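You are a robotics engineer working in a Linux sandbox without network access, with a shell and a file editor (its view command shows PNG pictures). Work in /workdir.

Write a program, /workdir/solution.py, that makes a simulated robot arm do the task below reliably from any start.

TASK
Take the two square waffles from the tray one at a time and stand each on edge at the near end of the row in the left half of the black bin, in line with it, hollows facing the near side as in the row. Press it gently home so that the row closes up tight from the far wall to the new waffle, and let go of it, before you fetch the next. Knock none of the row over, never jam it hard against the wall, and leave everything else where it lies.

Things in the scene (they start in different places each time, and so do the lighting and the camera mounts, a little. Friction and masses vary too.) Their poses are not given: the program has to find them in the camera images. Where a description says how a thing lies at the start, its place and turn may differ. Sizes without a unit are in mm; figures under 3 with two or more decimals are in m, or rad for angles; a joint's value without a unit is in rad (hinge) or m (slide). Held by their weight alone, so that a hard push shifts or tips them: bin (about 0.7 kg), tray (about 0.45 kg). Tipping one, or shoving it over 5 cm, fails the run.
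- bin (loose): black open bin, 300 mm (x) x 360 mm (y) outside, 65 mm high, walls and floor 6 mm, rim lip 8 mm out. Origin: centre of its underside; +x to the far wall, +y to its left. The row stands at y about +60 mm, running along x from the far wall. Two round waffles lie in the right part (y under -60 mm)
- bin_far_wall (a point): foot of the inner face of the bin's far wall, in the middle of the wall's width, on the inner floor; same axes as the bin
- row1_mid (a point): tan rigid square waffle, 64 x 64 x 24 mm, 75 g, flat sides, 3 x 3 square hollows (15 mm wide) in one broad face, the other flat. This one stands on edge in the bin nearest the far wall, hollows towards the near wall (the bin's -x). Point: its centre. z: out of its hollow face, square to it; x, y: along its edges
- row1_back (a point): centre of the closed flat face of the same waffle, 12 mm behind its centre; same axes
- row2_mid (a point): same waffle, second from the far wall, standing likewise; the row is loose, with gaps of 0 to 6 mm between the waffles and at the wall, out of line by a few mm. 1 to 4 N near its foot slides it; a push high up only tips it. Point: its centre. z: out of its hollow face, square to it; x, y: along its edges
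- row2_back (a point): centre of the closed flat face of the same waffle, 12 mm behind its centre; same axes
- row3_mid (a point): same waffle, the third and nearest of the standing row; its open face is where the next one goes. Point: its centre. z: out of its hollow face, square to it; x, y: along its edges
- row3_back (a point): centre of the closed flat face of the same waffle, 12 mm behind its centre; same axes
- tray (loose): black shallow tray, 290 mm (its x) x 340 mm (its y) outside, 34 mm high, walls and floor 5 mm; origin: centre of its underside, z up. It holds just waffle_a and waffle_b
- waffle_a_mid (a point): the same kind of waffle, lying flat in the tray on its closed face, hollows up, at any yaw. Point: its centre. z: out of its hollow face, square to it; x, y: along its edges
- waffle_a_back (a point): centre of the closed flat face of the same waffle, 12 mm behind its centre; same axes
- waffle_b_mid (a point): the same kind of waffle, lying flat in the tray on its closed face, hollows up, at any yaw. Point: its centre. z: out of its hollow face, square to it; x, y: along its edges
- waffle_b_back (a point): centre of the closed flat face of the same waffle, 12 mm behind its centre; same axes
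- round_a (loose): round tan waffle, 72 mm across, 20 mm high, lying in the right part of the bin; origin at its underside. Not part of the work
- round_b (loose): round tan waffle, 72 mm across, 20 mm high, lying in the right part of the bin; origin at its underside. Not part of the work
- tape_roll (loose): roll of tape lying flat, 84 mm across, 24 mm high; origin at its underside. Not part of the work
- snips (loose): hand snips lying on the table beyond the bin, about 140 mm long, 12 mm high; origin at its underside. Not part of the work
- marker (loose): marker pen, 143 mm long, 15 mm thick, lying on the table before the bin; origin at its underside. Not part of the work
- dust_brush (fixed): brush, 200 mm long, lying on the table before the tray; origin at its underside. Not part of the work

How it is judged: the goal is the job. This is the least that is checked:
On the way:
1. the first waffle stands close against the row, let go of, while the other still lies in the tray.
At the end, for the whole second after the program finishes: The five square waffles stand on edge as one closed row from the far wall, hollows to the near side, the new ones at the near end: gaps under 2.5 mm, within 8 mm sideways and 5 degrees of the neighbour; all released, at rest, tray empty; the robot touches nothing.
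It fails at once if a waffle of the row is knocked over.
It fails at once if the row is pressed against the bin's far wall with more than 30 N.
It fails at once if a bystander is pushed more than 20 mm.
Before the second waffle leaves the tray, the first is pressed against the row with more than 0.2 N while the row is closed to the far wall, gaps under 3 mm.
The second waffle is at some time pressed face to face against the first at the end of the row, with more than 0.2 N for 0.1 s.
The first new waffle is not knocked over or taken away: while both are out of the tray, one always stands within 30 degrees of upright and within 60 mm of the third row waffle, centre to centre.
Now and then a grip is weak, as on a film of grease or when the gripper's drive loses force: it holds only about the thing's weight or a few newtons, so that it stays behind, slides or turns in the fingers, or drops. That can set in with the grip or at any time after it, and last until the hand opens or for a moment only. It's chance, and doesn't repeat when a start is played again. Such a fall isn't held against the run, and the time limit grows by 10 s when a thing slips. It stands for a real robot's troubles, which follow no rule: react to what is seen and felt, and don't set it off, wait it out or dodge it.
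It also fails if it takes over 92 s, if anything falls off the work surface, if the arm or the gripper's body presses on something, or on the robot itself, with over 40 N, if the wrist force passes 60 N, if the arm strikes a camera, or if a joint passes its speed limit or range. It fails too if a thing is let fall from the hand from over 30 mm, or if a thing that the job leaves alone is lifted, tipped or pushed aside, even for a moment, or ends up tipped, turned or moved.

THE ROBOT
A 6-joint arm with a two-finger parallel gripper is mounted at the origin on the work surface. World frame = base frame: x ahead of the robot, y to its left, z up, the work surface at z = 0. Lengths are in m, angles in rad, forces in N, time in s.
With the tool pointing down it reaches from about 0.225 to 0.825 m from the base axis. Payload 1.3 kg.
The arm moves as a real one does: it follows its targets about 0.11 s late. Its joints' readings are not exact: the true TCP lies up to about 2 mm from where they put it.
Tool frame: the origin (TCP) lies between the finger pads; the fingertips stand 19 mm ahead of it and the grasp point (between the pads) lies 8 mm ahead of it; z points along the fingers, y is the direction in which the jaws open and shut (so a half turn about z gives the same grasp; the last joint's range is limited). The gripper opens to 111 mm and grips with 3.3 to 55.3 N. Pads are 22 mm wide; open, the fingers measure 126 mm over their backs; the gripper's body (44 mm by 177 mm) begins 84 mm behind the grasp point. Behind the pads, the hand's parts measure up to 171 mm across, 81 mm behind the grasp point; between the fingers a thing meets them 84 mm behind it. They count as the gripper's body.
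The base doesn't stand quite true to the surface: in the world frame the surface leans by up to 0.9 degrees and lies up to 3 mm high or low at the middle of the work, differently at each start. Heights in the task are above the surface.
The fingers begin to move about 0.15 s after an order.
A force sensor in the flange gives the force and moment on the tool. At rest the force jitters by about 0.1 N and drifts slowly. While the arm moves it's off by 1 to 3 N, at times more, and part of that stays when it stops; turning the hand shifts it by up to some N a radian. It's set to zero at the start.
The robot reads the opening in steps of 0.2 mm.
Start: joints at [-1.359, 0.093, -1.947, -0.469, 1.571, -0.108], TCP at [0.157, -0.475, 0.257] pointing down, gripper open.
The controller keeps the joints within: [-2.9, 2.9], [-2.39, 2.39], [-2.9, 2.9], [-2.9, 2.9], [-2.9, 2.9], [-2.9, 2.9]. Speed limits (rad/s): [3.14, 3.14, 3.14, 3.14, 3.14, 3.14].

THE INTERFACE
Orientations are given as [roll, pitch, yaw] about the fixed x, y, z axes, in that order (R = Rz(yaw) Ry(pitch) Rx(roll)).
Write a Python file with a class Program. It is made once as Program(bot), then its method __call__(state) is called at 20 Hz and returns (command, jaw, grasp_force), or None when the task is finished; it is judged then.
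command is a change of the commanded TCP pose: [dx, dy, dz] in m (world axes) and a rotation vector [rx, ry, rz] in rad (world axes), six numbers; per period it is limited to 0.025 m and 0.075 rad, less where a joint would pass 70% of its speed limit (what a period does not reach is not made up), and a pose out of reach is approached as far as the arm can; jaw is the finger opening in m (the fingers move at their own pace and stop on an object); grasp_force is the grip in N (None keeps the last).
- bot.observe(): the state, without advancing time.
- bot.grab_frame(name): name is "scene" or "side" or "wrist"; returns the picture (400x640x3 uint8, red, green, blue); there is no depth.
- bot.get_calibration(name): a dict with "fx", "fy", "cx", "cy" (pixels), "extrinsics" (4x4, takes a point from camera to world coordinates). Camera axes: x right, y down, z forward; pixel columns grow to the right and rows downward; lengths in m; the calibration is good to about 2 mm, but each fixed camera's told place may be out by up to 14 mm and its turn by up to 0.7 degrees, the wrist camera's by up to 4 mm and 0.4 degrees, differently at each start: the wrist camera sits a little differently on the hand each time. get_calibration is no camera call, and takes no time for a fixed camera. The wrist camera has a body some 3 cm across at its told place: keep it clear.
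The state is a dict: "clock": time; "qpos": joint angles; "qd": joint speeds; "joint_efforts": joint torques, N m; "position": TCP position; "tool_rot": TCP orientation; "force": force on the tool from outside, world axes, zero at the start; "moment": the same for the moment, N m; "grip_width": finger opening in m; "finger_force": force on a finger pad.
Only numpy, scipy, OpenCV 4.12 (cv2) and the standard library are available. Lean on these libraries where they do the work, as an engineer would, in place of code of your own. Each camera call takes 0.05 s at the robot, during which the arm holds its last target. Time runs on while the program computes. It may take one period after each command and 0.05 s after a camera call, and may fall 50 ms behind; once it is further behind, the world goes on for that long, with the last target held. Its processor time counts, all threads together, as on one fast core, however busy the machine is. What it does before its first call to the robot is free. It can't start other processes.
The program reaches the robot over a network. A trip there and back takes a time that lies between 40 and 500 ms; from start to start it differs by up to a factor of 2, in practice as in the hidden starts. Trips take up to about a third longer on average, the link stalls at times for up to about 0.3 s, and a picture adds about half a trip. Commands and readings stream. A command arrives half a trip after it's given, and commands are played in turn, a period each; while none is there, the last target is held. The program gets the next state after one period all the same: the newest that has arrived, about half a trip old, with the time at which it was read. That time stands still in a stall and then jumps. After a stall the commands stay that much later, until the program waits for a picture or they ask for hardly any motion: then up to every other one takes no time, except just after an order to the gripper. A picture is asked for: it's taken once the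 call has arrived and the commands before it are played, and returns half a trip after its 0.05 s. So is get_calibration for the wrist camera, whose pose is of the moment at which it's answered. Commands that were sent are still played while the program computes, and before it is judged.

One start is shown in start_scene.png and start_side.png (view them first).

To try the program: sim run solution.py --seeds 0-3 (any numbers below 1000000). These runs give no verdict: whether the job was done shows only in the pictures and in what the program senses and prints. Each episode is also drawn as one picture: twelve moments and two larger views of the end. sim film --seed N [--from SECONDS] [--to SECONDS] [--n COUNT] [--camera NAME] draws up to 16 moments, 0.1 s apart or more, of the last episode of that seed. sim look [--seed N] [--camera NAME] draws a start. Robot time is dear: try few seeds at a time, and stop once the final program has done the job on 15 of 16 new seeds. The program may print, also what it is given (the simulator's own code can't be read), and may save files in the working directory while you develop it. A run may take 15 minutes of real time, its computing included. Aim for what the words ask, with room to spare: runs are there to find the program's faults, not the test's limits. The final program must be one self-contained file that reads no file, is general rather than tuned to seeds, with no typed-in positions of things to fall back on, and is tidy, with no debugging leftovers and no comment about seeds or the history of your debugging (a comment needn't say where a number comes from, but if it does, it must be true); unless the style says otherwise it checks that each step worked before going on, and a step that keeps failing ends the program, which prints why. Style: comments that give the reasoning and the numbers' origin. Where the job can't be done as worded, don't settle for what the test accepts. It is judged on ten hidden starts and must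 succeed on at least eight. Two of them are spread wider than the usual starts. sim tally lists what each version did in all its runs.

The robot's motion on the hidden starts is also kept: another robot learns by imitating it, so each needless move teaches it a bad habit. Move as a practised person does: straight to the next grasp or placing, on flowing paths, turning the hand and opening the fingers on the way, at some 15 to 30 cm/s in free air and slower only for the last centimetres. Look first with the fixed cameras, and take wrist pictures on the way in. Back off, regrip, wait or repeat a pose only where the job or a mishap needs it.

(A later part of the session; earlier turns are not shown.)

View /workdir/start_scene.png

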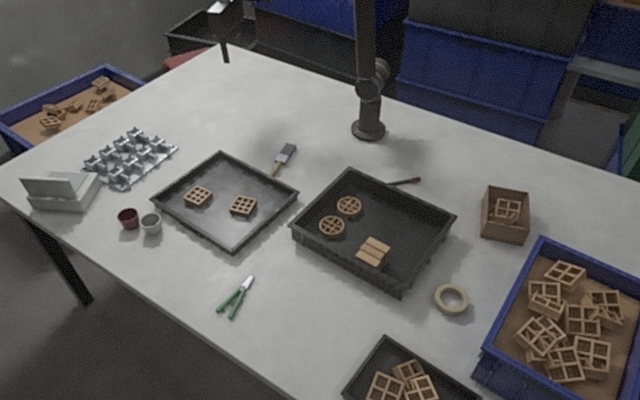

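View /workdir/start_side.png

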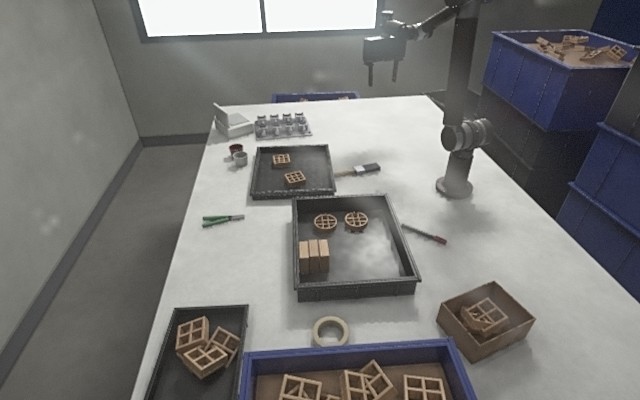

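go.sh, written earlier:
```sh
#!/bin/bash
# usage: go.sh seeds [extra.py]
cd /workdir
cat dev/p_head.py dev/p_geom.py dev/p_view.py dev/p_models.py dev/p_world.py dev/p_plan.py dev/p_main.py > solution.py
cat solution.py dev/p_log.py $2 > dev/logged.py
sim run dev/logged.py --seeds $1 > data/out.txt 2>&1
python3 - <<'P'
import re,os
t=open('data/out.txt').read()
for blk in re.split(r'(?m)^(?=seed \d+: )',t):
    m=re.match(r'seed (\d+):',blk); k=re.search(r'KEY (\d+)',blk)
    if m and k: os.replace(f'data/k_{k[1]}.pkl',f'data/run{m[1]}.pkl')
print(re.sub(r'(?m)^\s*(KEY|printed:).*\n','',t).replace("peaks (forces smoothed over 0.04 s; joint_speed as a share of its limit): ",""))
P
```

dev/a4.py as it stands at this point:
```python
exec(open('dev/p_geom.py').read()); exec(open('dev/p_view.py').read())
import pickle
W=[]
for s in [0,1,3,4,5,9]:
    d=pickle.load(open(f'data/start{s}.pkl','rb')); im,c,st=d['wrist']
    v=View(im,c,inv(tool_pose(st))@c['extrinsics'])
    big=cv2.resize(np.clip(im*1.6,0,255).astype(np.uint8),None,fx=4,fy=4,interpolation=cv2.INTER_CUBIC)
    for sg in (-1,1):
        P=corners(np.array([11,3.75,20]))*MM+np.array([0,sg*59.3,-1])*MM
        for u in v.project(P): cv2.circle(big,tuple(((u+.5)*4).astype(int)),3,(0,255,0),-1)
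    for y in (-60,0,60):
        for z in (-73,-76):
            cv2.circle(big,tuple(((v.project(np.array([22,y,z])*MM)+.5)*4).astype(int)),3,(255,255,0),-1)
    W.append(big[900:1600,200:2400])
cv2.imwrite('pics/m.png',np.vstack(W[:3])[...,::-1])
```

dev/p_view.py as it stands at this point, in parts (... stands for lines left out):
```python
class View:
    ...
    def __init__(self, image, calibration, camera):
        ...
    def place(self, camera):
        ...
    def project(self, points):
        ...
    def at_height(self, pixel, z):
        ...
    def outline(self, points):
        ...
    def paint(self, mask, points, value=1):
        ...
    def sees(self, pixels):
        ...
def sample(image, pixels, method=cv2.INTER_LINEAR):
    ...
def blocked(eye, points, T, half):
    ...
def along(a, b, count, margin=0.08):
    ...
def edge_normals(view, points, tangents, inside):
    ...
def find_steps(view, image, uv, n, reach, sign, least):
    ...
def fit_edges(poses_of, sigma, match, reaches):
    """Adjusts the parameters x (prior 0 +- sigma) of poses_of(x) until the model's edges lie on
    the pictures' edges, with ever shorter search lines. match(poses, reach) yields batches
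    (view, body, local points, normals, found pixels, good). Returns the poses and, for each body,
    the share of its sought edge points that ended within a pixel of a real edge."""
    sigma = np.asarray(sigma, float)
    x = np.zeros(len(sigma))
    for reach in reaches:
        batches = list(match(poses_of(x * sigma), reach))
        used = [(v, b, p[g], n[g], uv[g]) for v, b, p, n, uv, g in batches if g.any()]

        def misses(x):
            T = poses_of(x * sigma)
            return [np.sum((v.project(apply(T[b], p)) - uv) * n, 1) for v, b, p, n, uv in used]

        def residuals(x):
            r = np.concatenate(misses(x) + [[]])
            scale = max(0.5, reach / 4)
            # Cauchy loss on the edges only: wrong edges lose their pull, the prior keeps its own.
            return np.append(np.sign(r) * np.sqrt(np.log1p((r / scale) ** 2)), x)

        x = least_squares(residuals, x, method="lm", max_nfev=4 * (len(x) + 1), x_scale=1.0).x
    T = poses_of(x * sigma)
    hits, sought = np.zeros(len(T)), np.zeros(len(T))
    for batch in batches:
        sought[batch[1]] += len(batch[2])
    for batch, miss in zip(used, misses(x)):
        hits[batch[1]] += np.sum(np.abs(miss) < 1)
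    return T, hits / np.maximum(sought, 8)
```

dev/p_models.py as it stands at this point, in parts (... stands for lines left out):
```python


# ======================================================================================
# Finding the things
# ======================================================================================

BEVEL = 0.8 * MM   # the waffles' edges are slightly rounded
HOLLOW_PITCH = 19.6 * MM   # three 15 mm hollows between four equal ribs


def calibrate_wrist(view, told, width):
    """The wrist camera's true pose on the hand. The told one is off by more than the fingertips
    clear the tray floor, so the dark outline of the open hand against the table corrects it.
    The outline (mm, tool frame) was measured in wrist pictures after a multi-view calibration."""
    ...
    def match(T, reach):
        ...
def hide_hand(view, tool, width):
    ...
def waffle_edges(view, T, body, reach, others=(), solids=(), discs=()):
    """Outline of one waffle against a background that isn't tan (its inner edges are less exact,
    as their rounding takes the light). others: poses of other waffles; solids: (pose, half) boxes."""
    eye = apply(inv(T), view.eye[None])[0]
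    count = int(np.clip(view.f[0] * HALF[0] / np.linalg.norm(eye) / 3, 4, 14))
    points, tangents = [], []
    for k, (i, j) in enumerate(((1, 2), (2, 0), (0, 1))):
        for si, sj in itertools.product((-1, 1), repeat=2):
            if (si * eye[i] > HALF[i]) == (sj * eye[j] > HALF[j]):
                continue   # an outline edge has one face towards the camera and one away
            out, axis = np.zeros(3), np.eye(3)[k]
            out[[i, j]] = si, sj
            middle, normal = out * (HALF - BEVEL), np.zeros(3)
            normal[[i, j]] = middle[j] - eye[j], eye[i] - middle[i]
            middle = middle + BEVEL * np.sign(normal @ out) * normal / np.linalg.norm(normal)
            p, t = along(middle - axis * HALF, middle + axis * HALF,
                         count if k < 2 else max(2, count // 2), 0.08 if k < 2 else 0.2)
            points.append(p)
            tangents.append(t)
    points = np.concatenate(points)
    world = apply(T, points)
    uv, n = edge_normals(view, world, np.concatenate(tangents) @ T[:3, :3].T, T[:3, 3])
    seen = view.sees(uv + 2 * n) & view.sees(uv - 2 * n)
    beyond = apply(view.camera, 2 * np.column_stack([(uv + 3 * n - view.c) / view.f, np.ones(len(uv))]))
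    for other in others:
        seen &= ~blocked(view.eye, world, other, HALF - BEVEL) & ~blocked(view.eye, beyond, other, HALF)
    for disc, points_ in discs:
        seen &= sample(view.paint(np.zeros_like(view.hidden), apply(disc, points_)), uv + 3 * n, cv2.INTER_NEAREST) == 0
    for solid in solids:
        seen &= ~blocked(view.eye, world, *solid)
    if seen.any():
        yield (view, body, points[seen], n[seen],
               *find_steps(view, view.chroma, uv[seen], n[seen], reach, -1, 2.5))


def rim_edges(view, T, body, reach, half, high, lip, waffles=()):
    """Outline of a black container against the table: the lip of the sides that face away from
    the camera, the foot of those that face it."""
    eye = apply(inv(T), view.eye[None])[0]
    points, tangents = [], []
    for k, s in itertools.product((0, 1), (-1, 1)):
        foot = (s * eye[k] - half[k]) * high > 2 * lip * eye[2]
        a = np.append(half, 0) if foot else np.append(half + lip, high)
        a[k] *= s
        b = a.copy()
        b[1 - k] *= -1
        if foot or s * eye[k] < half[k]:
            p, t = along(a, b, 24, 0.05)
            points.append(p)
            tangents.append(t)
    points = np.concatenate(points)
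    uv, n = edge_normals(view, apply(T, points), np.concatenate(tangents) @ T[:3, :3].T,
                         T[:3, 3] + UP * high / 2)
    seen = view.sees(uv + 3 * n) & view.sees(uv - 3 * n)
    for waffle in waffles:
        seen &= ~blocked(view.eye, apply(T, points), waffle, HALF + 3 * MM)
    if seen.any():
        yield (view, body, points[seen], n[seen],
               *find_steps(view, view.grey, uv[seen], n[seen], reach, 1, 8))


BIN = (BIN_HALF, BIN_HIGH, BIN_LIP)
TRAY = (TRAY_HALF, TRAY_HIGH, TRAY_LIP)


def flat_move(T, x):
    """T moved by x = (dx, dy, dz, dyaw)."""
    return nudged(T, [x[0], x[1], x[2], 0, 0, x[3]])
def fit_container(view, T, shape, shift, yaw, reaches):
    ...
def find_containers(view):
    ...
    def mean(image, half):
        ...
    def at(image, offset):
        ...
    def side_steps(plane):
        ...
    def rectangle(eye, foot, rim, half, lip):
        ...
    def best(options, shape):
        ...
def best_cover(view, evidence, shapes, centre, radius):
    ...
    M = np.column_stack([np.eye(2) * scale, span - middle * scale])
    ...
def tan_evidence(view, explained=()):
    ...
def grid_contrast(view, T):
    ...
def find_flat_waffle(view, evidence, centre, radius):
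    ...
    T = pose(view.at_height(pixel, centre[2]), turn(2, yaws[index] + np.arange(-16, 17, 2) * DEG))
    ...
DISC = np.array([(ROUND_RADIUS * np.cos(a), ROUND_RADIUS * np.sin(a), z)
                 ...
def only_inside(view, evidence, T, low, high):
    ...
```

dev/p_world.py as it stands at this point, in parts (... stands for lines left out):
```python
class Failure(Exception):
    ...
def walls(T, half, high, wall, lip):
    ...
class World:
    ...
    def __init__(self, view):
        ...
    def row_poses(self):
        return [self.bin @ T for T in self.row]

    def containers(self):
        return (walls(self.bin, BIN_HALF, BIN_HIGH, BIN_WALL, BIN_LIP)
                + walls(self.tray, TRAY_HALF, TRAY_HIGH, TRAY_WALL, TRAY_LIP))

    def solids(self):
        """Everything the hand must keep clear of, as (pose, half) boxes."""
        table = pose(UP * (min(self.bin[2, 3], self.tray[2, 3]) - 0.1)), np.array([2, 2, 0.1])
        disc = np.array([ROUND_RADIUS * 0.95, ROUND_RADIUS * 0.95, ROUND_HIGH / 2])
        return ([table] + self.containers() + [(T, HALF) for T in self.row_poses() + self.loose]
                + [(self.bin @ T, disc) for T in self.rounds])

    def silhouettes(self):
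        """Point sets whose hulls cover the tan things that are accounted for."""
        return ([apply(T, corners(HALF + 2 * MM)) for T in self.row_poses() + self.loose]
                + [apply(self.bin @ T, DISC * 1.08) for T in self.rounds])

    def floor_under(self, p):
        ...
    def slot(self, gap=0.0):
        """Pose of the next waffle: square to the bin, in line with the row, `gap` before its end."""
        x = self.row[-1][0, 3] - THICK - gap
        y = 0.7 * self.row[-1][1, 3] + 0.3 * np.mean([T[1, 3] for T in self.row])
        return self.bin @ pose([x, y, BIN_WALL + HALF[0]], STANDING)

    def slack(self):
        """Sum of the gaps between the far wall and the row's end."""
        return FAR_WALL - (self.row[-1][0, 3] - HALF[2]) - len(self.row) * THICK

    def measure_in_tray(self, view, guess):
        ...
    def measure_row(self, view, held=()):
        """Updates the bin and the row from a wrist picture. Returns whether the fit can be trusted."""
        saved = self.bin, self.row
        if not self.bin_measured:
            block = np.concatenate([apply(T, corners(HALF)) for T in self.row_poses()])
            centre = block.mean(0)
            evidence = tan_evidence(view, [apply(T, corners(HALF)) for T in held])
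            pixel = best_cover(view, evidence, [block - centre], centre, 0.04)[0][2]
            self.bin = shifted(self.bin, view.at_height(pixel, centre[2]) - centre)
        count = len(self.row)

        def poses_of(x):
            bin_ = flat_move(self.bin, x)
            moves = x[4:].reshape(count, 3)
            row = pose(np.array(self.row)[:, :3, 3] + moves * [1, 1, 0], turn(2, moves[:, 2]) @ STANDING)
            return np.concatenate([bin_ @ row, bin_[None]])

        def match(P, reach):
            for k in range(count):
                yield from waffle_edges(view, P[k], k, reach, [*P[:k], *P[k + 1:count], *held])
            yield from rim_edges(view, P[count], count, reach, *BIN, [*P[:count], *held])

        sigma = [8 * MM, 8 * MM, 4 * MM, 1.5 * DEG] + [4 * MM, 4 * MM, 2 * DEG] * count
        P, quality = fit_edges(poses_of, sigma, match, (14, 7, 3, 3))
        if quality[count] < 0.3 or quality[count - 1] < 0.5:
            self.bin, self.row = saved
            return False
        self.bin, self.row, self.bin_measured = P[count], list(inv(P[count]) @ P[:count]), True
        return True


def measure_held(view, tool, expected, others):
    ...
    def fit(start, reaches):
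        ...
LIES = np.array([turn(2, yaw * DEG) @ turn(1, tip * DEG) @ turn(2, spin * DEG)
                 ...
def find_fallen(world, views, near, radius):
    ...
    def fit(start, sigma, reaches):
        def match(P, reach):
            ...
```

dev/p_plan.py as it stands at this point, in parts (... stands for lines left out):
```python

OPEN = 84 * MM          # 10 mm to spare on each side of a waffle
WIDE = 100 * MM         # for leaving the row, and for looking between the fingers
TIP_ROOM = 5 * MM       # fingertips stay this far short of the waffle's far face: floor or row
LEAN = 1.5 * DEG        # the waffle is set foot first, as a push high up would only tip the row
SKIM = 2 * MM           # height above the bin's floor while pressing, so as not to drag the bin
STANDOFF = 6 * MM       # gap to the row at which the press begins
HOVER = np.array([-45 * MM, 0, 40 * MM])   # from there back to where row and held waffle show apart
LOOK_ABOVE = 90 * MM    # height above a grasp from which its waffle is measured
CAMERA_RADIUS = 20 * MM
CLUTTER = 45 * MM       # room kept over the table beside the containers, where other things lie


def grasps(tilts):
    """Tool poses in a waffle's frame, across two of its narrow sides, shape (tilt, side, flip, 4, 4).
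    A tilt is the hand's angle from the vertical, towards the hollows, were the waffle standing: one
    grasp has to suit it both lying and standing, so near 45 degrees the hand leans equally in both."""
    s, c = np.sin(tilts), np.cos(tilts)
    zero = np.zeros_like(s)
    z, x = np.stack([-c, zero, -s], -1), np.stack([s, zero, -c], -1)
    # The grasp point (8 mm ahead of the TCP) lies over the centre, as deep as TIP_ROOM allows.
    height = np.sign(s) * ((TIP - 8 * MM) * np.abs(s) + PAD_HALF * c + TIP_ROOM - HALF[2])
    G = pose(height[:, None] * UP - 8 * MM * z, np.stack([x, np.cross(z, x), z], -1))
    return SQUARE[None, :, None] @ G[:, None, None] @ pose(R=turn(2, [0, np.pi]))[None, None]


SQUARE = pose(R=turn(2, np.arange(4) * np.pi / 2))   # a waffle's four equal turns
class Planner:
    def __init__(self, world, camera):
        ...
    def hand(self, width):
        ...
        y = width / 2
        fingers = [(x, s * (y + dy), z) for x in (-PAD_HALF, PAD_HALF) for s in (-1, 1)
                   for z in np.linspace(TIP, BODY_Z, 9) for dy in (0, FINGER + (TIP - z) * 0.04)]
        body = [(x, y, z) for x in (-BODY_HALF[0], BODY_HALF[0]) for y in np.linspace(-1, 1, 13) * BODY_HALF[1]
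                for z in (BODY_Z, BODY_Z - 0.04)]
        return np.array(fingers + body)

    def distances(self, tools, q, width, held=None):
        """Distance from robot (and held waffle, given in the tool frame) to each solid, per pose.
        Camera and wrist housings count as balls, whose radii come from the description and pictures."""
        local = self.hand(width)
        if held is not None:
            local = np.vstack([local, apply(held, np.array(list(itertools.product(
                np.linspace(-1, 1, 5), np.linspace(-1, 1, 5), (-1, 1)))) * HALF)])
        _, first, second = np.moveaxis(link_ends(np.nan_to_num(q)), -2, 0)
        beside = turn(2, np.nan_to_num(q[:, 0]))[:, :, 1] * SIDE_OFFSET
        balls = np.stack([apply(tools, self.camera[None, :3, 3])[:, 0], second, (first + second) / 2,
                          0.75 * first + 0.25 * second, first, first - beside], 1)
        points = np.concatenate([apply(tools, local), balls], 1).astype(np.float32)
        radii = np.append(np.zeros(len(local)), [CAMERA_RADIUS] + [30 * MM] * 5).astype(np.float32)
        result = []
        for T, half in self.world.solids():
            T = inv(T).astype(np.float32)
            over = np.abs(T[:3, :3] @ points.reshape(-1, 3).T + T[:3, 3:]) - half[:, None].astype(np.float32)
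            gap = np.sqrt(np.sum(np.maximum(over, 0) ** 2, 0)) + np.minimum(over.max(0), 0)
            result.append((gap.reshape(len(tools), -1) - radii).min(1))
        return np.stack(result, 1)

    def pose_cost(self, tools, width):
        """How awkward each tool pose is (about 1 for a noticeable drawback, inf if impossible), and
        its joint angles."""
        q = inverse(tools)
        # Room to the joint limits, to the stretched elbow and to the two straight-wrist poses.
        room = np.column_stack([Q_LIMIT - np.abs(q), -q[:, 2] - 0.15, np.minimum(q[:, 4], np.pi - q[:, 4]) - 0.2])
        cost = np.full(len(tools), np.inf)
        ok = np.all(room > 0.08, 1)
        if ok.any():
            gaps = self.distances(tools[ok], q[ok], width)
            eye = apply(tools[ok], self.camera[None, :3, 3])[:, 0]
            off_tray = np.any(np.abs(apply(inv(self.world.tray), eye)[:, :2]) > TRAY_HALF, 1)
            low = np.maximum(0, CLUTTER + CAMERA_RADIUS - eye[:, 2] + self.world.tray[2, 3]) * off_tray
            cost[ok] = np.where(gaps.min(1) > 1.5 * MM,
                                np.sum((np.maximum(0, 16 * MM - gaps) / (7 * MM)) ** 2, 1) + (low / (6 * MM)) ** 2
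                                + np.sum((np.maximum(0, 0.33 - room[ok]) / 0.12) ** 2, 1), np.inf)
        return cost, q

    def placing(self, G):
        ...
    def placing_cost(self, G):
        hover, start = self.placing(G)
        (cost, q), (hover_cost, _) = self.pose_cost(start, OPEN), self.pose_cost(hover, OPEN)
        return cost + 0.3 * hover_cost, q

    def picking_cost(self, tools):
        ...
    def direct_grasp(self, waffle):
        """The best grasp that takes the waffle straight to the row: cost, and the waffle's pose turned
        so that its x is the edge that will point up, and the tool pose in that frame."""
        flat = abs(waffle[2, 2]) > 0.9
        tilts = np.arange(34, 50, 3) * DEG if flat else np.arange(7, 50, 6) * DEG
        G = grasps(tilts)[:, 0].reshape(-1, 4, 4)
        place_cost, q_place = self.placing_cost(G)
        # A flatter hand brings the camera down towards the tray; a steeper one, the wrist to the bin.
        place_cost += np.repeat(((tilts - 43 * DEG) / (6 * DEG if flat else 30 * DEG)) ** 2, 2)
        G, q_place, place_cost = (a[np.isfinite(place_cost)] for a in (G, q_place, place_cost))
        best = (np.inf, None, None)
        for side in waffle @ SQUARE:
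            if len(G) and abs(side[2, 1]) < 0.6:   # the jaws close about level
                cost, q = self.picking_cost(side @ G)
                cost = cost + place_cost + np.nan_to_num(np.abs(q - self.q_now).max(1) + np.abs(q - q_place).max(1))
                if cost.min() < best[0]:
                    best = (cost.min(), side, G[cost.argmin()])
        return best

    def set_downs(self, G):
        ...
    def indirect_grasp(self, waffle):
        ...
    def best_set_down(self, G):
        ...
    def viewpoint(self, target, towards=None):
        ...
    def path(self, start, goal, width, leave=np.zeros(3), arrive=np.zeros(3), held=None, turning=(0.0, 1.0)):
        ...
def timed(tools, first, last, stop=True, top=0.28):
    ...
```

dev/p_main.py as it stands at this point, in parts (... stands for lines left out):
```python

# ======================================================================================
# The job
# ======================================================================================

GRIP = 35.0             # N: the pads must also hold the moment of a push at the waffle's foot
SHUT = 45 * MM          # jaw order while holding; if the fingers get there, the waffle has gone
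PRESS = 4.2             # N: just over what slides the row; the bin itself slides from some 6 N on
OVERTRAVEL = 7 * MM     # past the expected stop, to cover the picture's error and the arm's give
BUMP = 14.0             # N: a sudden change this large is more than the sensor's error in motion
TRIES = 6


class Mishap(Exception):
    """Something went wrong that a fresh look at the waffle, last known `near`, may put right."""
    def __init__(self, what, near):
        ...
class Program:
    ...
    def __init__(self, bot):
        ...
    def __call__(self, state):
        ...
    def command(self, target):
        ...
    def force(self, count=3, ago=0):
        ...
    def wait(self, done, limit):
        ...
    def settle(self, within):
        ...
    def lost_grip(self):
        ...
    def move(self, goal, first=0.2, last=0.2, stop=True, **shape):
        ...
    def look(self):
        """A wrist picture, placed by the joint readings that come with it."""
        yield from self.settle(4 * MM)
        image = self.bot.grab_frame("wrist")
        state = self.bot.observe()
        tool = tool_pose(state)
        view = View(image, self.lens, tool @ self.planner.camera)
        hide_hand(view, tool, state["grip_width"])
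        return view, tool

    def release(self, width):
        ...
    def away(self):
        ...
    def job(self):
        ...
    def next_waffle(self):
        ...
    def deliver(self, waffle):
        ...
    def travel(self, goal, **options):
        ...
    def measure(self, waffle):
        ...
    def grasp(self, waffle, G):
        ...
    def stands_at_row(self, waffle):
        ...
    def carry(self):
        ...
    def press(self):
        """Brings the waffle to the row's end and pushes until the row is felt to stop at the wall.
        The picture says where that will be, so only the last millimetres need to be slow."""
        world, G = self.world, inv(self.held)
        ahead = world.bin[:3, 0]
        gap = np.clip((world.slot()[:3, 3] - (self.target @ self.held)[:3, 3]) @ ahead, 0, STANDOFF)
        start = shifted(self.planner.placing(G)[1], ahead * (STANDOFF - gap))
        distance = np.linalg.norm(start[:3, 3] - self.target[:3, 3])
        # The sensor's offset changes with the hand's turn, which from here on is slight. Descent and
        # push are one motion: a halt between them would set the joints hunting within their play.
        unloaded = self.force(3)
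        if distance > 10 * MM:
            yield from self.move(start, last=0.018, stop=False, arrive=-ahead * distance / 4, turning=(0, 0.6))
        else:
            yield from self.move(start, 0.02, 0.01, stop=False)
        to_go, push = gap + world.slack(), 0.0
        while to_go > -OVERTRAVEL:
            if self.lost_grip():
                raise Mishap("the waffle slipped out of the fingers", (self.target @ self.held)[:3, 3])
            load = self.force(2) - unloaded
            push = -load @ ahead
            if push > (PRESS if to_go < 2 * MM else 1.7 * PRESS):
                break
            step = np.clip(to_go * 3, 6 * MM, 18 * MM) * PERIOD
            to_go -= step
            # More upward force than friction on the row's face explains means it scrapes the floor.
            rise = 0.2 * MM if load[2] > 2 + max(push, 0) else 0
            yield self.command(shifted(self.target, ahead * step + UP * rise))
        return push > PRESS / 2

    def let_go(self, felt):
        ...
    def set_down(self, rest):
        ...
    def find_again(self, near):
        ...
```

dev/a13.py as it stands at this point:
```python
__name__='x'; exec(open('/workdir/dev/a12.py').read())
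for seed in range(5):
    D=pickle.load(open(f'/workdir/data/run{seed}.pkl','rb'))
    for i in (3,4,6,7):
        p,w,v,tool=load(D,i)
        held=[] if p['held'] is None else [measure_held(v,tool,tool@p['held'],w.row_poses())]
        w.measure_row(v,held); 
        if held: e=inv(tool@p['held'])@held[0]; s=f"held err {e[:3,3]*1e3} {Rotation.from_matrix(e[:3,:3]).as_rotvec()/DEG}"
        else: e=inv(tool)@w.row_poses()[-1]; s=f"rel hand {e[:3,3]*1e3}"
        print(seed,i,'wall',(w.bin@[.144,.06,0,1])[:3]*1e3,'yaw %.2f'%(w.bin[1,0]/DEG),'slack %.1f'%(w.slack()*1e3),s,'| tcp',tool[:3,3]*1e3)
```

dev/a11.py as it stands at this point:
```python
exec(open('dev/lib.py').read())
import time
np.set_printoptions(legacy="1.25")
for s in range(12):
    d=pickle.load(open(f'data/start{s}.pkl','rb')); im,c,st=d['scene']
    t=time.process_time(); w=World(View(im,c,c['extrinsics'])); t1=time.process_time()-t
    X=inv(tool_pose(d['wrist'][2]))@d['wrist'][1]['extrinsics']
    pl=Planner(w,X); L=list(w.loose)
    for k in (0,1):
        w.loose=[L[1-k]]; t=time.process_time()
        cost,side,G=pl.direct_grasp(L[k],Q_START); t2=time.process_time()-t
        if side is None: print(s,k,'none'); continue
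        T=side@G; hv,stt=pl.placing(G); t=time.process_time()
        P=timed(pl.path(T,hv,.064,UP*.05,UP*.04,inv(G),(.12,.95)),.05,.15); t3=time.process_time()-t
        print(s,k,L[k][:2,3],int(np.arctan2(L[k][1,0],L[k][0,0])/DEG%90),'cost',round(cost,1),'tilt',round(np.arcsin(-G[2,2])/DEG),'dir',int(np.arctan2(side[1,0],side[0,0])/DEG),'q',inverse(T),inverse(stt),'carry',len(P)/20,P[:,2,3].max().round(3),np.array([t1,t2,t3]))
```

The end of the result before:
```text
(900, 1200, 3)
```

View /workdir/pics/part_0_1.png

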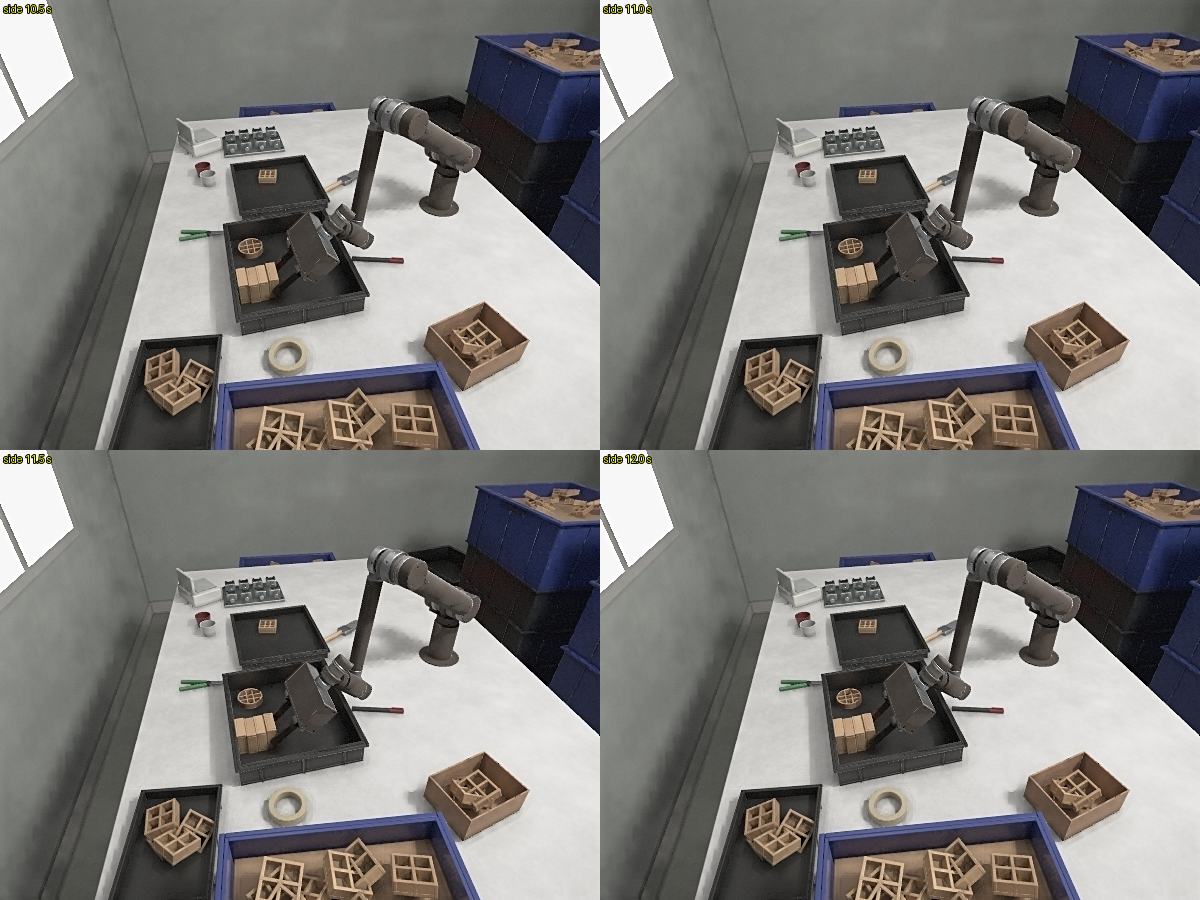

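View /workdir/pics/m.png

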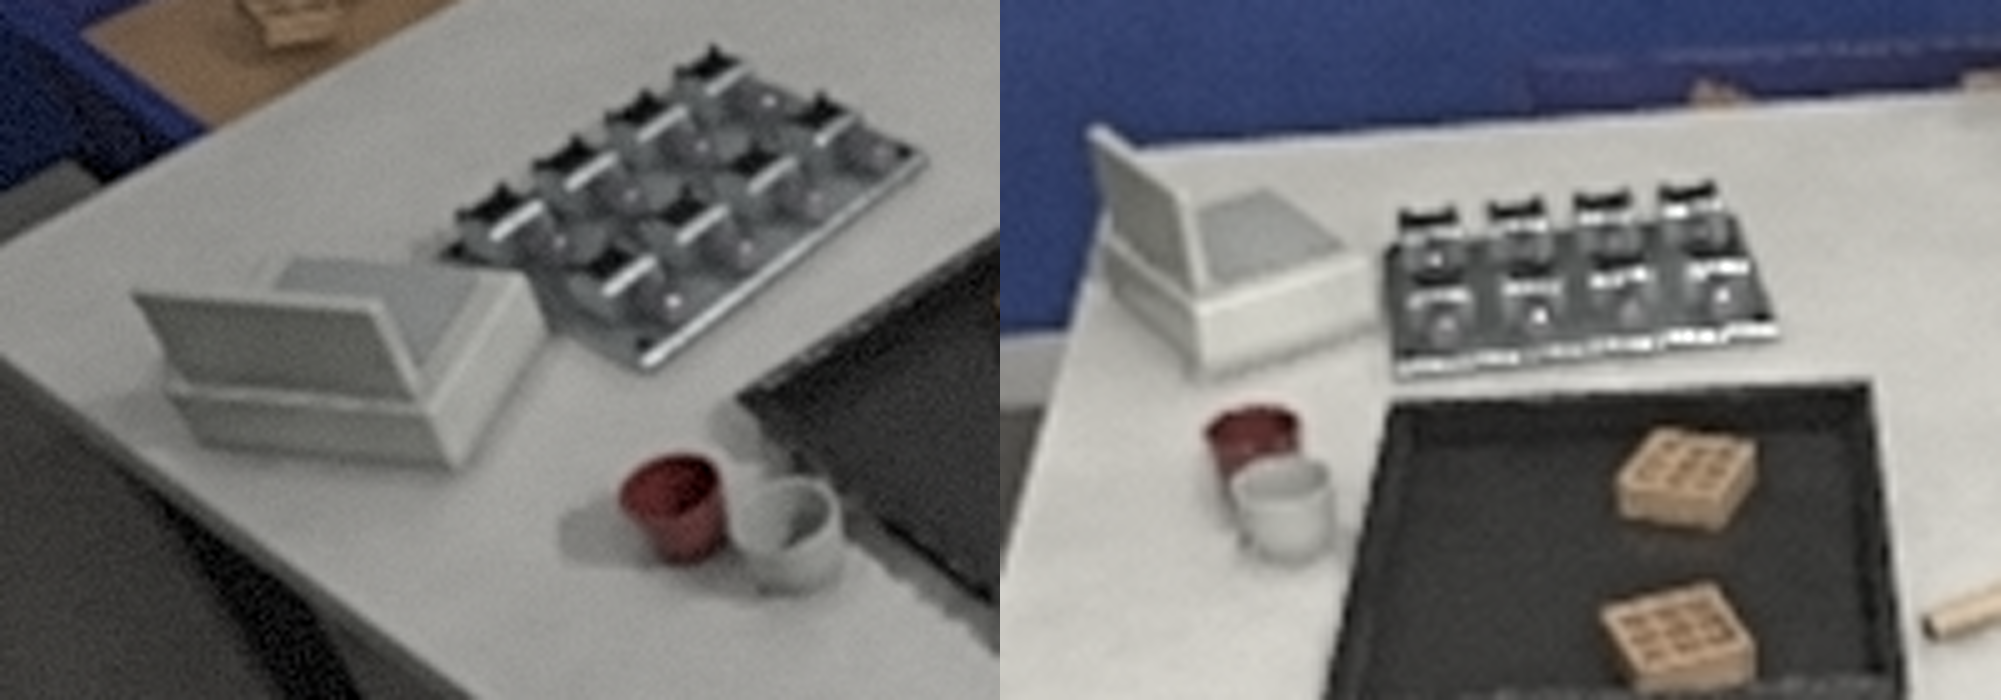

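```bash
cd /workdir; python3 - <<'E'
def sub(f,*pairs):
    s=open(f).read()
    for a,b in pairs:
        assert a in s,(f,a); s=s.replace(a,b)
    open(f,'w').write(s)
s=open('dev/p_view.py').read()
a=s.index("        def residuals(x):"); b=s.index("    T = poses_of(x * sigma)\n    hits")
s=s[:a]+'''        # Within one search the misses are linear in x to well under a pixel.
        start = np.concatenate(misses(x) + [[]])
        slopes = np.column_stack([np.concatenate(misses(x + 0.01 * e) + [[]]) - start for e in np.eye(len(x))]) / 0.01
        scale, count = max(0.5, reach / 4), len(start)

        def loss(z):
            """Cauchy on the edges only: wrong edges lose their pull, the prior keeps its own."""
            rho = np.stack([z, np.ones_like(z), np.zeros_like(z)])
            rho[0, :count], rho[1, :count] = np.log1p(z[:count]), 1 / (1 + z[:count])
            return rho

        A = np.vstack([slopes / scale, np.eye(len(x))])
        b = np.append(start / scale, x)
        x = x + least_squares(lambda d: A @ d + b, np.zeros(len(x)), lambda d: A.copy(), loss=loss, max_nfev=8).x
'''+s[b:]
open('dev/p_view.py','w').write(s)
sub('dev/p_models.py',
("BIN = (BIN_HALF, BIN_HIGH, BIN_LIP)","BIN = (BIN_HALF, BIN_HIGH - 1.8 * MM, BIN_LIP)   # against closed rows, the lip's edge measures this much lower"),
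('''        yield (view, body, points[seen], n[seen],
               *find_steps(view, view.chroma, uv[seen], n[seen], reach, -1, 2.5))
''','''        found, good = find_steps(view, view.chroma, uv[seen], n[seen], reach, -1, 2.5)
        yield view, body, points[seen], n[seen], found - BLEED * n[seen], good
'''),
("HOLLOW_PITCH =","BLEED = 0.2        # pixels by which their colour shows beyond their outline\nHOLLOW_PITCH ="))
sub('dev/p_world.py',
('''        count = len(self.row)

        def poses_of(x):
            bin_ = flat_move(self.bin, x)
            moves = x[4:].reshape(count, 3)
            row = pose(np.array(self.row)[:, :3, 3] + moves * [1, 1, 0], turn(2, moves[:, 2]) @ STANDING)
''','''        count = len(self.row)

        def poses_of(x):
            bin_ = nudged(self.bin, x)
            gaps, sideways, yaws = x[6:].reshape(3, count)
            moves = np.column_stack([-np.cumsum(gaps), sideways, np.zeros(count)])
            row = pose(np.array(self.row)[:, :3, 3] + moves, turn(2, yaws) @ STANDING)
'''),
("        sigma = [8 * MM, 8 * MM, 4 * MM, 1.5 * DEG] + [4 * MM, 4 * MM, 2 * DEG] * count\n",
 "        sigma = np.append([8 * MM, 8 * MM, 4 * MM, 0.2 * DEG, 0.2 * DEG, 1.5 * DEG], np.repeat([2 * MM, 4 * MM, 2 * DEG], count))\n"))
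sub('dev/p_plan.py',
("HOVER = np.array([-45 * MM, 0, 40 * MM])","HOVER = np.array([-60 * MM, 0, 40 * MM])"),
("first, first - beside], 1)","first, first - beside, first - 1.4 * beside], 1)"),
("[30 * MM] * 5","[34 * MM] * 6"),
('''        (cost, q), (hover_cost, _) = self.pose_cost(start, OPEN), self.pose_cost(hover, OPEN)
''','''        # The wrist hangs behind the bin's near wall and comes closest to it at the end of the press.
        end = shifted(start, self.world.bin[:3, 0] * (STANDOFF + max(0, self.world.slack()) + 3 * MM))
        (cost, q), (hover_cost, _) = self.pose_cost(end, OPEN, self.world.solids(row=False)), self.pose_cost(hover, OPEN)
'''),
("def pose_cost(self, tools, width):","def pose_cost(self, tools, width, solids=None):"),
("self.distances(tools[ok], q[ok], width)","self.distances(tools[ok], q[ok], width, solids=solids)"),
("def distances(self, tools, q, width, held=None):","def distances(self, tools, q, width, held=None, solids=None):"),
("for T, half in self.world.solids():","for T, half in solids or self.world.solids():"),
("np.arange(34, 50, 3) * DEG if flat","np.arange(34, 47, 1.5) * DEG if flat"),
("((tilts - 43 * DEG)","((tilts - 41 * DEG)"),
)
sub('dev/p_world.py',("def solids(self):","def solids(self, row=True):"),("for T in self.row_poses() + self.loose]\n                + [(self.bin @ T, disc)","for T in self.row_poses() * row + self.loose]\n                + [(self.bin @ T, disc)"))
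sub('dev/p_main.py',
("self.settle(4 * MM)\n        image","self.settle(9 * MM)\n        image"),
('''        to_go, push = gap + world.slack(), 0.0
''','''        to_go, pushes = gap + world.slack(), [0.0] * 12
'''),
('''            push = -load @ ahead
            if push > (PRESS if to_go < 2 * MM else 1.7 * PRESS):
                break
''','''            push = -load @ ahead
            pushes.append(push)
            # Each waffle that starts to slide adds up to 1.3 N; the wall adds some 4 N per mm.
            if push > max(PRESS, np.median(pushes[-13:-3]) + 2):
                break
'''),
("return push > PRESS / 2","return pushes[-1] > PRESS"),
("PRESS = 4.2             # N: just over what slides the row; the bin itself slides from some 6 N on","PRESS = 3.0             # N: least force that counts as pressed; the bin itself slides from 4.5 N on"),
("OVERTRAVEL = 7 * MM ","OVERTRAVEL = 9 * MM "))
E
cat > dev/a13.py <<'E'
__name__='x'; exec(open('/workdir/dev/a12.py').read())
import time,sys
for BLEED in (0,.2,.4):
  print('bleed',BLEED)
  for seed in map(int,sys.argv[1:]):
    D=pickle.load(open(f'/workdir/data/run{seed}.pkl','rb')); out=[]
    for i in (3,4,6,7):
        p,w,v,tool=load(D,i)
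        held=[] if p['held'] is None else [measure_held(v,tool,tool@p['held'],w.row_poses())]
        if i==6: w.row=[shifted(T,[FAR_WALL-(k+.5)*THICK-T[0,3],0,0]) for k,T in enumerate(w.row)]
        t=time.process_time(); w.measure_row(v,held); t=time.process_time()-t
        out.append('%s slack %.1f gap1 %.1f'%((w.bin@[.144,.06,0,1])[[0,2]]*1e3,w.slack()*1e3,(FAR_WALL-w.row[0][0,3]-.012)*1e3))
    print(seed,' | '.join(out),round(t,3))
E
python3 dev/a13.py 0 1 2 3 4;  python3 dev/a11.py
```

```text
bleed 0
0 [601.96   5.64] slack 5.6 gap1 2.1 | [604.32   4.11] slack 0.0 gap1 -0.0 | [602.     5.95] slack -1.9 gap1 -0.3 | [604.82   4.25] slack -0.7 gap1 0.2 0.077
1 [678.45  -1.74] slack 8.7 gap1 2.6 | [683.98  -2.41] slack 0.1 gap1 0.4 | [684.35  -2.97] slack 0.4 gap1 0.6 | [684.86  -2.33] slack 0.1 gap1 0.8 0.076
2 [618.5    2.29] slack 5.7 gap1 3.2 | [621.12   1.28] slack -0.3 gap1 0.5 | [617.77   3.6 ] slack -3.1 gap1 -0.0 | [621.16   1.21] slack -0.1 gap1 0.5 0.11
3 [693.81   1.89] slack 8.3 gap1 3.4 | [695.23   1.94] slack -0.9 gap1 -0.1 | [692.9    3.36] slack -4.0 gap1 -0.5 | [696.47   2.51] slack -0.2 gap1 0.1 0.108
4 [659.76   1.85] slack 6.1 gap1 1.2 | [661.58   1.18] slack -0.3 gap1 -0.2 | [660.94   1.06] slack -1.0 gap1 -0.2 | [662.08   1.78] slack 0.2 gap1 0.2 0.129
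bleed 0.2
0 [603.04   4.75] slack 6.0 gap1 2.3 | [604.7    3.78] slack 0.2 gap1 0.1 | [602.91   5.27] slack -1.6 gap1 0.1 | [605.43   3.78] slack -0.3 gap1 0.4 0.078
1 [679.86  -3.05] slack 9.4 gap1 2.9 | [684.45  -2.87] slack 0.3 gap1 0.6 | [684.64  -3.21] slack 0.1 gap1 0.7 | [685.28  -2.64] slack 0.3 gap1 1.0 0.076
2 [619.08   1.87] slack 5.8 gap1 3.7 | [621.57   0.89] slack -0.0 gap1 0.7 | [618.75   2.86] slack -2.7 gap1 0.2 | [621.62   0.89] slack 0.1 gap1 0.7 0.073
3 [694.13   1.62] slack 8.2 gap1 3.6 | [695.69   1.53] slack -0.6 gap1 0.1 | [694.15   2.42] slack -3.3 gap1 -0.2 | [697.24   1.92] slack 0.4 gap1 0.3 0.076
4 [660.53   1.17] slack 6.2 gap1 1.5 | [662.05   0.73] slack -0.1 gap1 -0.0 | [661.38   0.74] slack -1.3 gap1 -0.1 | [662.8    1.22] slack 0.7 gap1 0.2 0.075
bleed 0.4
0 [604.03   3.92] slack 6.4 gap1 2.6 | [605.26   3.3 ] slack 0.5 gap1 0.2 | [604.54   4.09] slack -0.9 gap1 0.6 | [606.18   3.28] slack 0.1 gap1 0.7 0.078
1 [680.38  -3.46] slack 9.2 gap1 3.0 | [685.14  -3.52] slack 0.7 gap1 0.7 | [685.11  -3.57] slack 0.0 gap1 0.8 | [686.07  -3.32] slack 0.9 gap1 1.3 0.072
2 [620.51   0.81] slack 6.3 gap1 3.8 | [622.25   0.35] slack 0.3 gap1 0.8 | [619.92   2.  ] slack -2.1 gap1 0.6 | [622.16   0.46] slack 0.4 gap1 0.9 0.073
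3 [695.39   0.55] slack 8.7 gap1 3.9 | [696.02   1.19] slack -0.5 gap1 0.2 | [695.47   1.42] slack -2.6 gap1 0.0 | [697.75   1.53] slack 0.6 gap1 0.5 0.072
4 [661.77   0.08] slack 6.6 gap1 1.8 | [662.72   0.15] slack 0.2 gap1 0.2 | [661.91   0.4 ] slack -1.5 gap1 -0.1 | [663.6    0.57] slack 1.2 gap1 0.4 0.076
Traceback (most recent call last):
  File "/workdir/dev/a11.py", line 11, in <module>
    cost,side,G=pl.direct_grasp(L[k],Q_START); t2=time.process_time()-t
                ~~~~~~~~~~~~~~~^^^^^^^^^^^^^^
TypeError: Planner.direct_grasp() takes 2 positional arguments but 3 were given
```

```bash
cd /workdir; sed -i 's/^BLEED = 0.2 /BLEED = 0.3 /' dev/p_models.py
python3 - <<'E'
def sub(f,*pairs):
    s=open(f).read()
    for a,b in pairs:
        assert a in s,(f,a); s=s.replace(a,b)
    open(f,'w').write(s)
sub('dev/p_world.py',("x = self.row[-1][0, 3] - THICK - gap","x = FAR_WALL - (len(self.row) + 0.5) * THICK - self.slack() - gap"),
("return FAR_WALL - (self.row[-1][0, 3] - HALF[2]) - len(self.row) * THICK","return max(0.0, FAR_WALL - (self.row[-1][0, 3] - HALF[2]) - len(self.row) * THICK)"))
sub('dev/p_plan.py',("max(0, self.world.slack())","self.world.slack()"))
sub('dev/a11.py',("L[k],Q_START","L[k]"),("'q',inverse(T),inverse(stt),","'gaps',(pl.distances(T[None],inverse(T)[None],OPEN)[0,[1,2,3,4,5,7,8,9,10,14]].min()*1e3).round(),(pl.distances(shifted(stt,[.018,0,0])[None],inverse(shifted(stt,[.018,0,0]))[None],OPEN)[0,2]*1e3).round(),'cam',(T@X)[:3,3].round(3)*1e3,'off',(np.abs((inv(w.tray)@T@X)[:2,3])-TRAY_HALF).max().round(3),"))
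E
python3 dev/a11.py
```

```text
0 0 [ 0.53 -0.13] 67 cost 6.6 tilt 38 dir -112 gaps 12.0 13.0 cam [ 459. -287.   61.] off -0.098 carry 3.1 0.17 [0.84 0.01 0.01]
0 1 [ 0.43 -0.31] 16 cost 6.7 tilt 38 dir 16 gaps 25.0 13.0 cam [ 600. -272.   61.] off -0.052 carry 3.1 0.143 [0.84 0.01 0.01]
1 0 [ 0.58 -0.15] 6 cost 6.5 tilt 37 dir -84 gaps 14.0 14.0 cam [ 588. -319.   57.] off -0.05 carry 3.0 0.143 [0.48 0.01 0.01]
1 1 [ 0.57 -0.26] 80 cost 7.6 tilt 37 dir 80 gaps 12.0 14.0 cam [612. -98.  57.] off -0.072 carry 3.15 0.143 [0.48 0.01 0.01]
2 0 [ 0.48 -0.16] 3 cost 7.2 tilt 37 dir 3 gaps 14.0 15.0 cam [ 655. -158.   57.] off -0.058 carry 2.95 0.17 [0.41 0.01 0.01]
2 1 [ 0.49 -0.32] 6 cost 7.0 tilt 37 dir 6 gaps 23.0 15.0 cam [ 663. -312.   57.] off -0.041 carry 3.1 0.143 [0.41 0.01 0.01]
3 0 [ 0.58 -0.12] 46 cost 7.7 tilt 37 dir -134 gaps 12.0 15.0 cam [ 459. -237.   57.] off -0.027 carry 3.1 0.143 [0.41 0.01 0.01]
3 1 [ 0.51 -0.25] 65 cost 6.9 tilt 37 dir -24 gaps 23.0 15.0 cam [ 661. -325.   57.] off -0.046 carry 3.05 0.143 [0.41 0.01 0.01]
4 0 [ 0.56 -0.31] 2 cost 8.1 tilt 38 dir -88 gaps 23.0 9.0 cam [ 555. -478.   61.] off 0.039 carry 3.2 0.143 [0.41 0.01 0.01]
4 1 [ 0.49 -0.17] 13 cost 7.1 tilt 37 dir 13 gaps 17.0 15.0 cam [ 658. -143.   57.] off -0.038 carry 2.85 0.143 [0.41 0.01 0.01]
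5 0 [ 0.56 -0.13] 16 cost 6.7 tilt 38 dir -74 gaps 13.0 13.0 cam [ 598. -296.   61.] off -0.102 carry 3.1 0.17 [0.41 0.01 0.01]
5 1 [ 0.55 -0.31] 65 cost 6.8 tilt 38 dir -114 gaps 24.0 13.0 cam [ 469. -459.   61.] off 0.07 carry 3.45 0.143 [0.41 0.01 0.01]
6 0 [ 0.64 -0.19] 50 cost 6.8 tilt 37 dir -130 gaps 50.0 15.0 cam [ 520. -316.   57.] off -0.089 carry 3.2 0.143 [0.43 0.01 0.01]
6 1 [ 0.61 -0.37] 53 cost 6.4 tilt 37 dir 53 gaps 16.0 15.0 cam [ 718. -234.   57.] off -0.033 carry 3.25 0.143 [0.43 0.01 0.01]
7 0 [ 0.39 -0.21] 74 cost 6.7 tilt 37 dir -16 gaps 33.0 15.0 cam [ 550. -264.   57.] off -0.056 carry 2.9 0.143 [0.41 0.01 0.01]
7 1 [ 0.41 -0.37] 80 cost 8.2 tilt 37 dir 80 gaps 16.0 15.0 cam [ 446. -207.   57.] off -0.099 carry 3.35 0.143 [0.41 0.01 0.01]
8 0 [ 0.63 -0.19] 72 cost 7.7 tilt 38 dir 72 gaps 25.0 9.0 cam [694. -34.  61.] off 0.077 carry 2.9 0.143 [0.4  0.01 0.01]
8 1 [ 0.56 -0.35] 83 cost 8.2 tilt 38 dir -96 gaps 25.0 9.0 cam [ 529. -521.   61.] off 0.084 carry 3.4 0.143 [0.4  0.01 0.01]
9 0 [ 0.59 -0.25] 59 cost 6.9 tilt 38 dir -120 gaps 20.0 11.0 cam [ 501. -392.   61.] off 0.043 carry 3.4 0.143 [0.38 0.01 0.01]
9 1 [ 0.49 -0.13] 16 cost 6.3 tilt 37 dir -74 gaps 23.0 18.0 cam [ 530. -295.   57.] off -0.049 carry 3.0 0.143 [0.38 0.01 0.01]
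10 0 [ 0.47 -0.18] 44 cost 6.6 tilt 37 dir -46 gaps 28.0 18.0 cam [ 576. -305.   57.] off -0.081 carry 2.95 0.143 [0.4  0.01 0.01]
10 1 [ 0.47 -0.3 ] 82 cost 6.8 tilt 37 dir -8 gaps 18.0 18.0 cam [ 639. -338.   57.] off -0.036 carry 3.2 0.143 [0.4  0.01 0.01]
11 0 [ 0.48 -0.21] 3 cost 7.1 tilt 37 dir 3 gaps 23.0 16.0 cam [ 653. -210.   57.] off -0.055 carry 2.9 0.143 [0.39 0.01 0.01]
11 1 [ 0.51 -0.36] 80 cost 7.8 tilt 38 dir -100 gaps 25.0 9.0 cam [ 466. -529.   61.] off 0.084 carry 3.35 0.143 [0.39 0.01 0.01]
```

```bash
cd /workdir; cat > dev/sub.py <<'E'
def sub(f,*pairs):
    f='/workdir/dev/'+f; s=open(f).read()
    for a,b in pairs:
        assert a in s,(f,a); s=s.replace(a,b)
    open(f,'w').write(s)
E
python3 - <<'E'
exec(open('dev/sub.py').read())
sub('p_plan.py',('''    # The grasp point (8 mm ahead of the TCP) lies over the centre, as deep as TIP_ROOM allows.
''','''    # The grasp point (8 mm ahead of the TCP) lies as deep as TIP_ROOM allows, and a little towards
    # the edge that will be on top, which lifts the wrist clear of the bin's near wall.
'''),("G = pose(height[:, None] * UP - 8 * MM * z,","G = pose(np.stack([8 * MM * c, zero, height], -1) - 8 * MM * z,"),
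("CLUTTER = 45","CLUTTER = 50"),("(low / (6 * MM))","(low / (4 * MM))"))
E
python3 dev/a11.py | cut -c1-110; dev/go.sh 5-9
```

```text
0 0 [ 0.53 -0.13] 67 cost 6.3 tilt 40 dir -112 gaps 17.0 12.0 cam [ 457. -292.   66.] off -0.096 carry 3.1 0.1
0 1 [ 0.43 -0.31] 16 cost 6.5 tilt 38 dir 16 gaps 27.0 19.0 cam [ 606. -270.   61.] off -0.046 carry 3.1 0.147
1 0 [ 0.58 -0.15] 6 cost 6.1 tilt 38 dir -84 gaps 21.0 15.0 cam [ 588. -325.   61.] off -0.045 carry 3.05 0.14
1 1 [ 0.57 -0.26] 80 cost 7.0 tilt 38 dir 80 gaps 18.0 15.0 cam [613. -93.  61.] off -0.067 carry 3.15 0.147 [
2 0 [ 0.48 -0.16] 3 cost 7.1 tilt 38 dir 3 gaps 13.0 15.0 cam [ 661. -157.   61.] off -0.053 carry 2.95 0.174 
2 1 [ 0.49 -0.32] 6 cost 6.8 tilt 38 dir 6 gaps 21.0 15.0 cam [ 669. -312.   61.] off -0.036 carry 3.1 0.147 [
3 0 [ 0.58 -0.12] 46 cost 7.0 tilt 38 dir -134 gaps 13.0 15.0 cam [ 455. -241.   61.] off -0.025 carry 3.2 0.1
3 1 [ 0.51 -0.25] 65 cost 6.5 tilt 38 dir 65 gaps 12.0 15.0 cam [591. -90.  61.] off -0.064 carry 3.0 0.147 [0
4 0 [ 0.56 -0.31] 2 cost 7.9 tilt 38 dir 92 gaps 19.0 15.0 cam [ 563. -132.   61.] off -0.033 carry 3.2 0.147 
4 1 [ 0.49 -0.17] 13 cost 6.4 tilt 38 dir -76 gaps 14.0 15.0 cam [ 522. -348.   61.] off -0.088 carry 2.95 0.1
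5 0 [ 0.56 -0.13] 16 cost 6.3 tilt 38 dir -74 gaps 15.0 19.0 cam [ 600. -302.   61.] off -0.096 carry 3.1 0.17
5 1 [ 0.55 -0.31] 65 cost 6.6 tilt 38 dir 65 gaps 22.0 19.0 cam [ 628. -152.   61.] off -0.092 carry 3.25 0.14
6 0 [ 0.64 -0.19] 50 cost 6.5 tilt 38 dir -130 gaps 47.0 15.0 cam [ 516. -320.   61.] off -0.085 carry 3.2 0.1
6 1 [ 0.61 -0.37] 53 cost 6.1 tilt 38 dir 53 gaps 18.0 15.0 cam [ 721. -230.   61.] off -0.031 carry 3.25 0.14
7 0 [ 0.39 -0.21] 74 cost 6.4 tilt 38 dir -16 gaps 33.0 15.0 cam [ 556. -266.   61.] off -0.051 carry 2.9 0.14
7 1 [ 0.41 -0.37] 80 cost 7.6 tilt 38 dir -10 gaps 9.0 15.0 cam [ 578. -414.   61.] off -0.015 carry 3.25 0.14
8 0 [ 0.63 -0.19] 72 cost 6.7 tilt 38 dir -108 gaps 12.0 15.0 cam [ 567. -356.   61.] off -0.084 carry 3.15 0.
8 1 [ 0.56 -0.35] 83 cost 7.6 tilt 38 dir 83 gaps 16.0 15.0 cam [ 586. -179.   61.] off -0.079 carry 3.25 0.14
9 0 [ 0.59 -0.25] 59 cost 6.9 tilt 40 dir 59 gaps 12.0 11.0 cam [ 691. -104.   66.] off -0.005 carry 3.2 0.147
9 1 [ 0.49 -0.13] 16 cost 6.1 tilt 38 dir -74 gaps 26.0 18.0 cam [ 532. -301.   61.] off -0.044 carry 3.05 0.1
10 0 [ 0.47 -0.18] 44 cost 6.3 tilt 38 dir -46 gaps 29.0 17.0 cam [ 580. -309.   61.] off -0.076 carry 2.95 0.
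10 1 [ 0.47 -0.3 ] 82 cost 6.5 tilt 38 dir -8 gaps 20.0 17.0 cam [ 644. -339.   61.] off -0.034 carry 3.2 0.14
11 0 [ 0.48 -0.21] 3 cost 6.8 tilt 38 dir 3 gaps 25.0 16.0 cam [ 658. -210.   61.] off -0.049 carry 2.9 0.147 
11 1 [ 0.51 -0.36] 80 cost 7.6 tilt 38 dir 80 gaps 27.0 16.0 cam [ 547. -193.   61.] off -0.08 carry 3.25 0.14
seed 5: ran (25.77 s, 0.62 s of it while the program computed)
  {'wrist_N': 6.97, 'joint_speed': 0.43}
       let_go t=11.3 felt=True slack 6.2->0.0 press-x err 1.0 z 1.9 bin moved [ 0.9  1.7 -0.5] y [54.8, 56.7, 54.7, 56.4] yaw [0.3, 0.7, -0.1, 0.1]
       let_go t=23.2 felt=True slack 0.0->0.0 press-x err 0.1 z 1.9 bin moved [ 0.3  1.  -0.1] y [55.0, 56.9, 55.1, 56.6, 56.8] yaw [-0.2, 0.5, -0.0, -0.2, 0.8]
seed 6: ran (37.18 s, 1.58 s of it while the program computed)
  {'wrist_N': 6.24, 'joint_speed': 0.49}
    9.0 s: the waffle has shifted in the fingers
       let_go t=22.9 felt=True slack 10.1->0.2 press-x err -0.3 z 1.8 bin moved [ 0.6 -0.4  0.1] y [56.5, 61.1, 56.4, 59.1] yaw [0.2, 0.1, 0.0, -0.1]
       let_go t=34.6 felt=True slack 0.0->0.8 press-x err -0.9 z 1.9 bin moved [ 0.8  2.  -0. ] y [56.8, 61.2, 56.8, 59.3, 59.2] yaw [-0.0, -0.1, 0.0, 0.6, 0.7]
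seed 7: ran (26.24 s, 0.81 s of it while the program computed)
  {'wrist_N': 5.8, 'joint_speed': 0.44}
       let_go t=10.6 felt=True slack 6.6->0.0 press-x err 0.2 z 2.0 bin moved [0.2 0.1 0.7] y [60.1, 60.1, 61.8, 62.0] yaw [-0.4, -0.2, -0.1, 0.7]
       let_go t=23.7 felt=True slack 0.0->0.0 press-x err 1.3 z 1.9 bin moved [ 0.9  1.6 -0.1] y [60.0, 60.1, 61.9, 62.0, 61.3] yaw [0.4, 0.2, 0.1, -0.4, 1.0]
seed 8: ran (34.15 s, 1.12 s of it while the program computed)
  {'wrist_N': 7.89, 'joint_speed': 0.39}
    10.8 s: the waffle isn't home (6.9 mm of gaps)
       let_go t=10.8 felt=True slack 8.8->7.0 press-x err -6.5 z 2.2 bin moved [1.4 1.5 0.7] y [59.9, 57.9, 60.2] yaw [0.2, -0.7, 0.5]
       let_go t=13.7 felt=True slack 7.0->0.0 press-x err -0.3 z 2.2 bin moved [-0.5  0.1 -1. ] y [60.5, 58.9, 61.1, 61.2] yaw [0.1, -1.2, 0.7, 0.2]
    19.9 s: the waffle slipped out of the fingers
       let_go t=31.6 felt=True slack 0.0->0.0 press-x err 0.7 z 1.4 bin moved [ 1.1 -0.   0.2] y [60.8, 59.2, 61.4, 61.4, 62.8] yaw [0.1, 0.3, 0.3, -0.1, 0.6]
seed 9: ran (24.79 s, 0.32 s of it while the program computed)
  {'wrist_N': 5.58, 'joint_speed': 0.4}
       let_go t=10.4 felt=True slack 9.3->0.2 press-x err -1.2 z 1.8 bin moved [ 0.9  2.3 -0.2] y [57.5, 60.0, 59.5, 59.1] yaw [0.5, 0.9, 0.2, -0.4]
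       let_go t=22.2 felt=True slack 0.0->0.8 press-x err -0.7 z 1.4 bin moved [ 1.3  1.3 -0.3] y [57.9, 60.6, 60.2, 59.6, 61.4] yaw [0.0, 0.9, 0.2, 0.3, 0.2]
seed 5 drawn, picture: /workdir/pics/film_36_5.png
seed 6 drawn, picture: /workdir/pics/film_36_6.png
seed 7 drawn, picture: /workdir/pics/film_36_7.png
seed 8 drawn, picture: /workdir/pics/film_36_8.png
seed 9 drawn, picture: /workdir/pics/film_36_9.png
5 run
```

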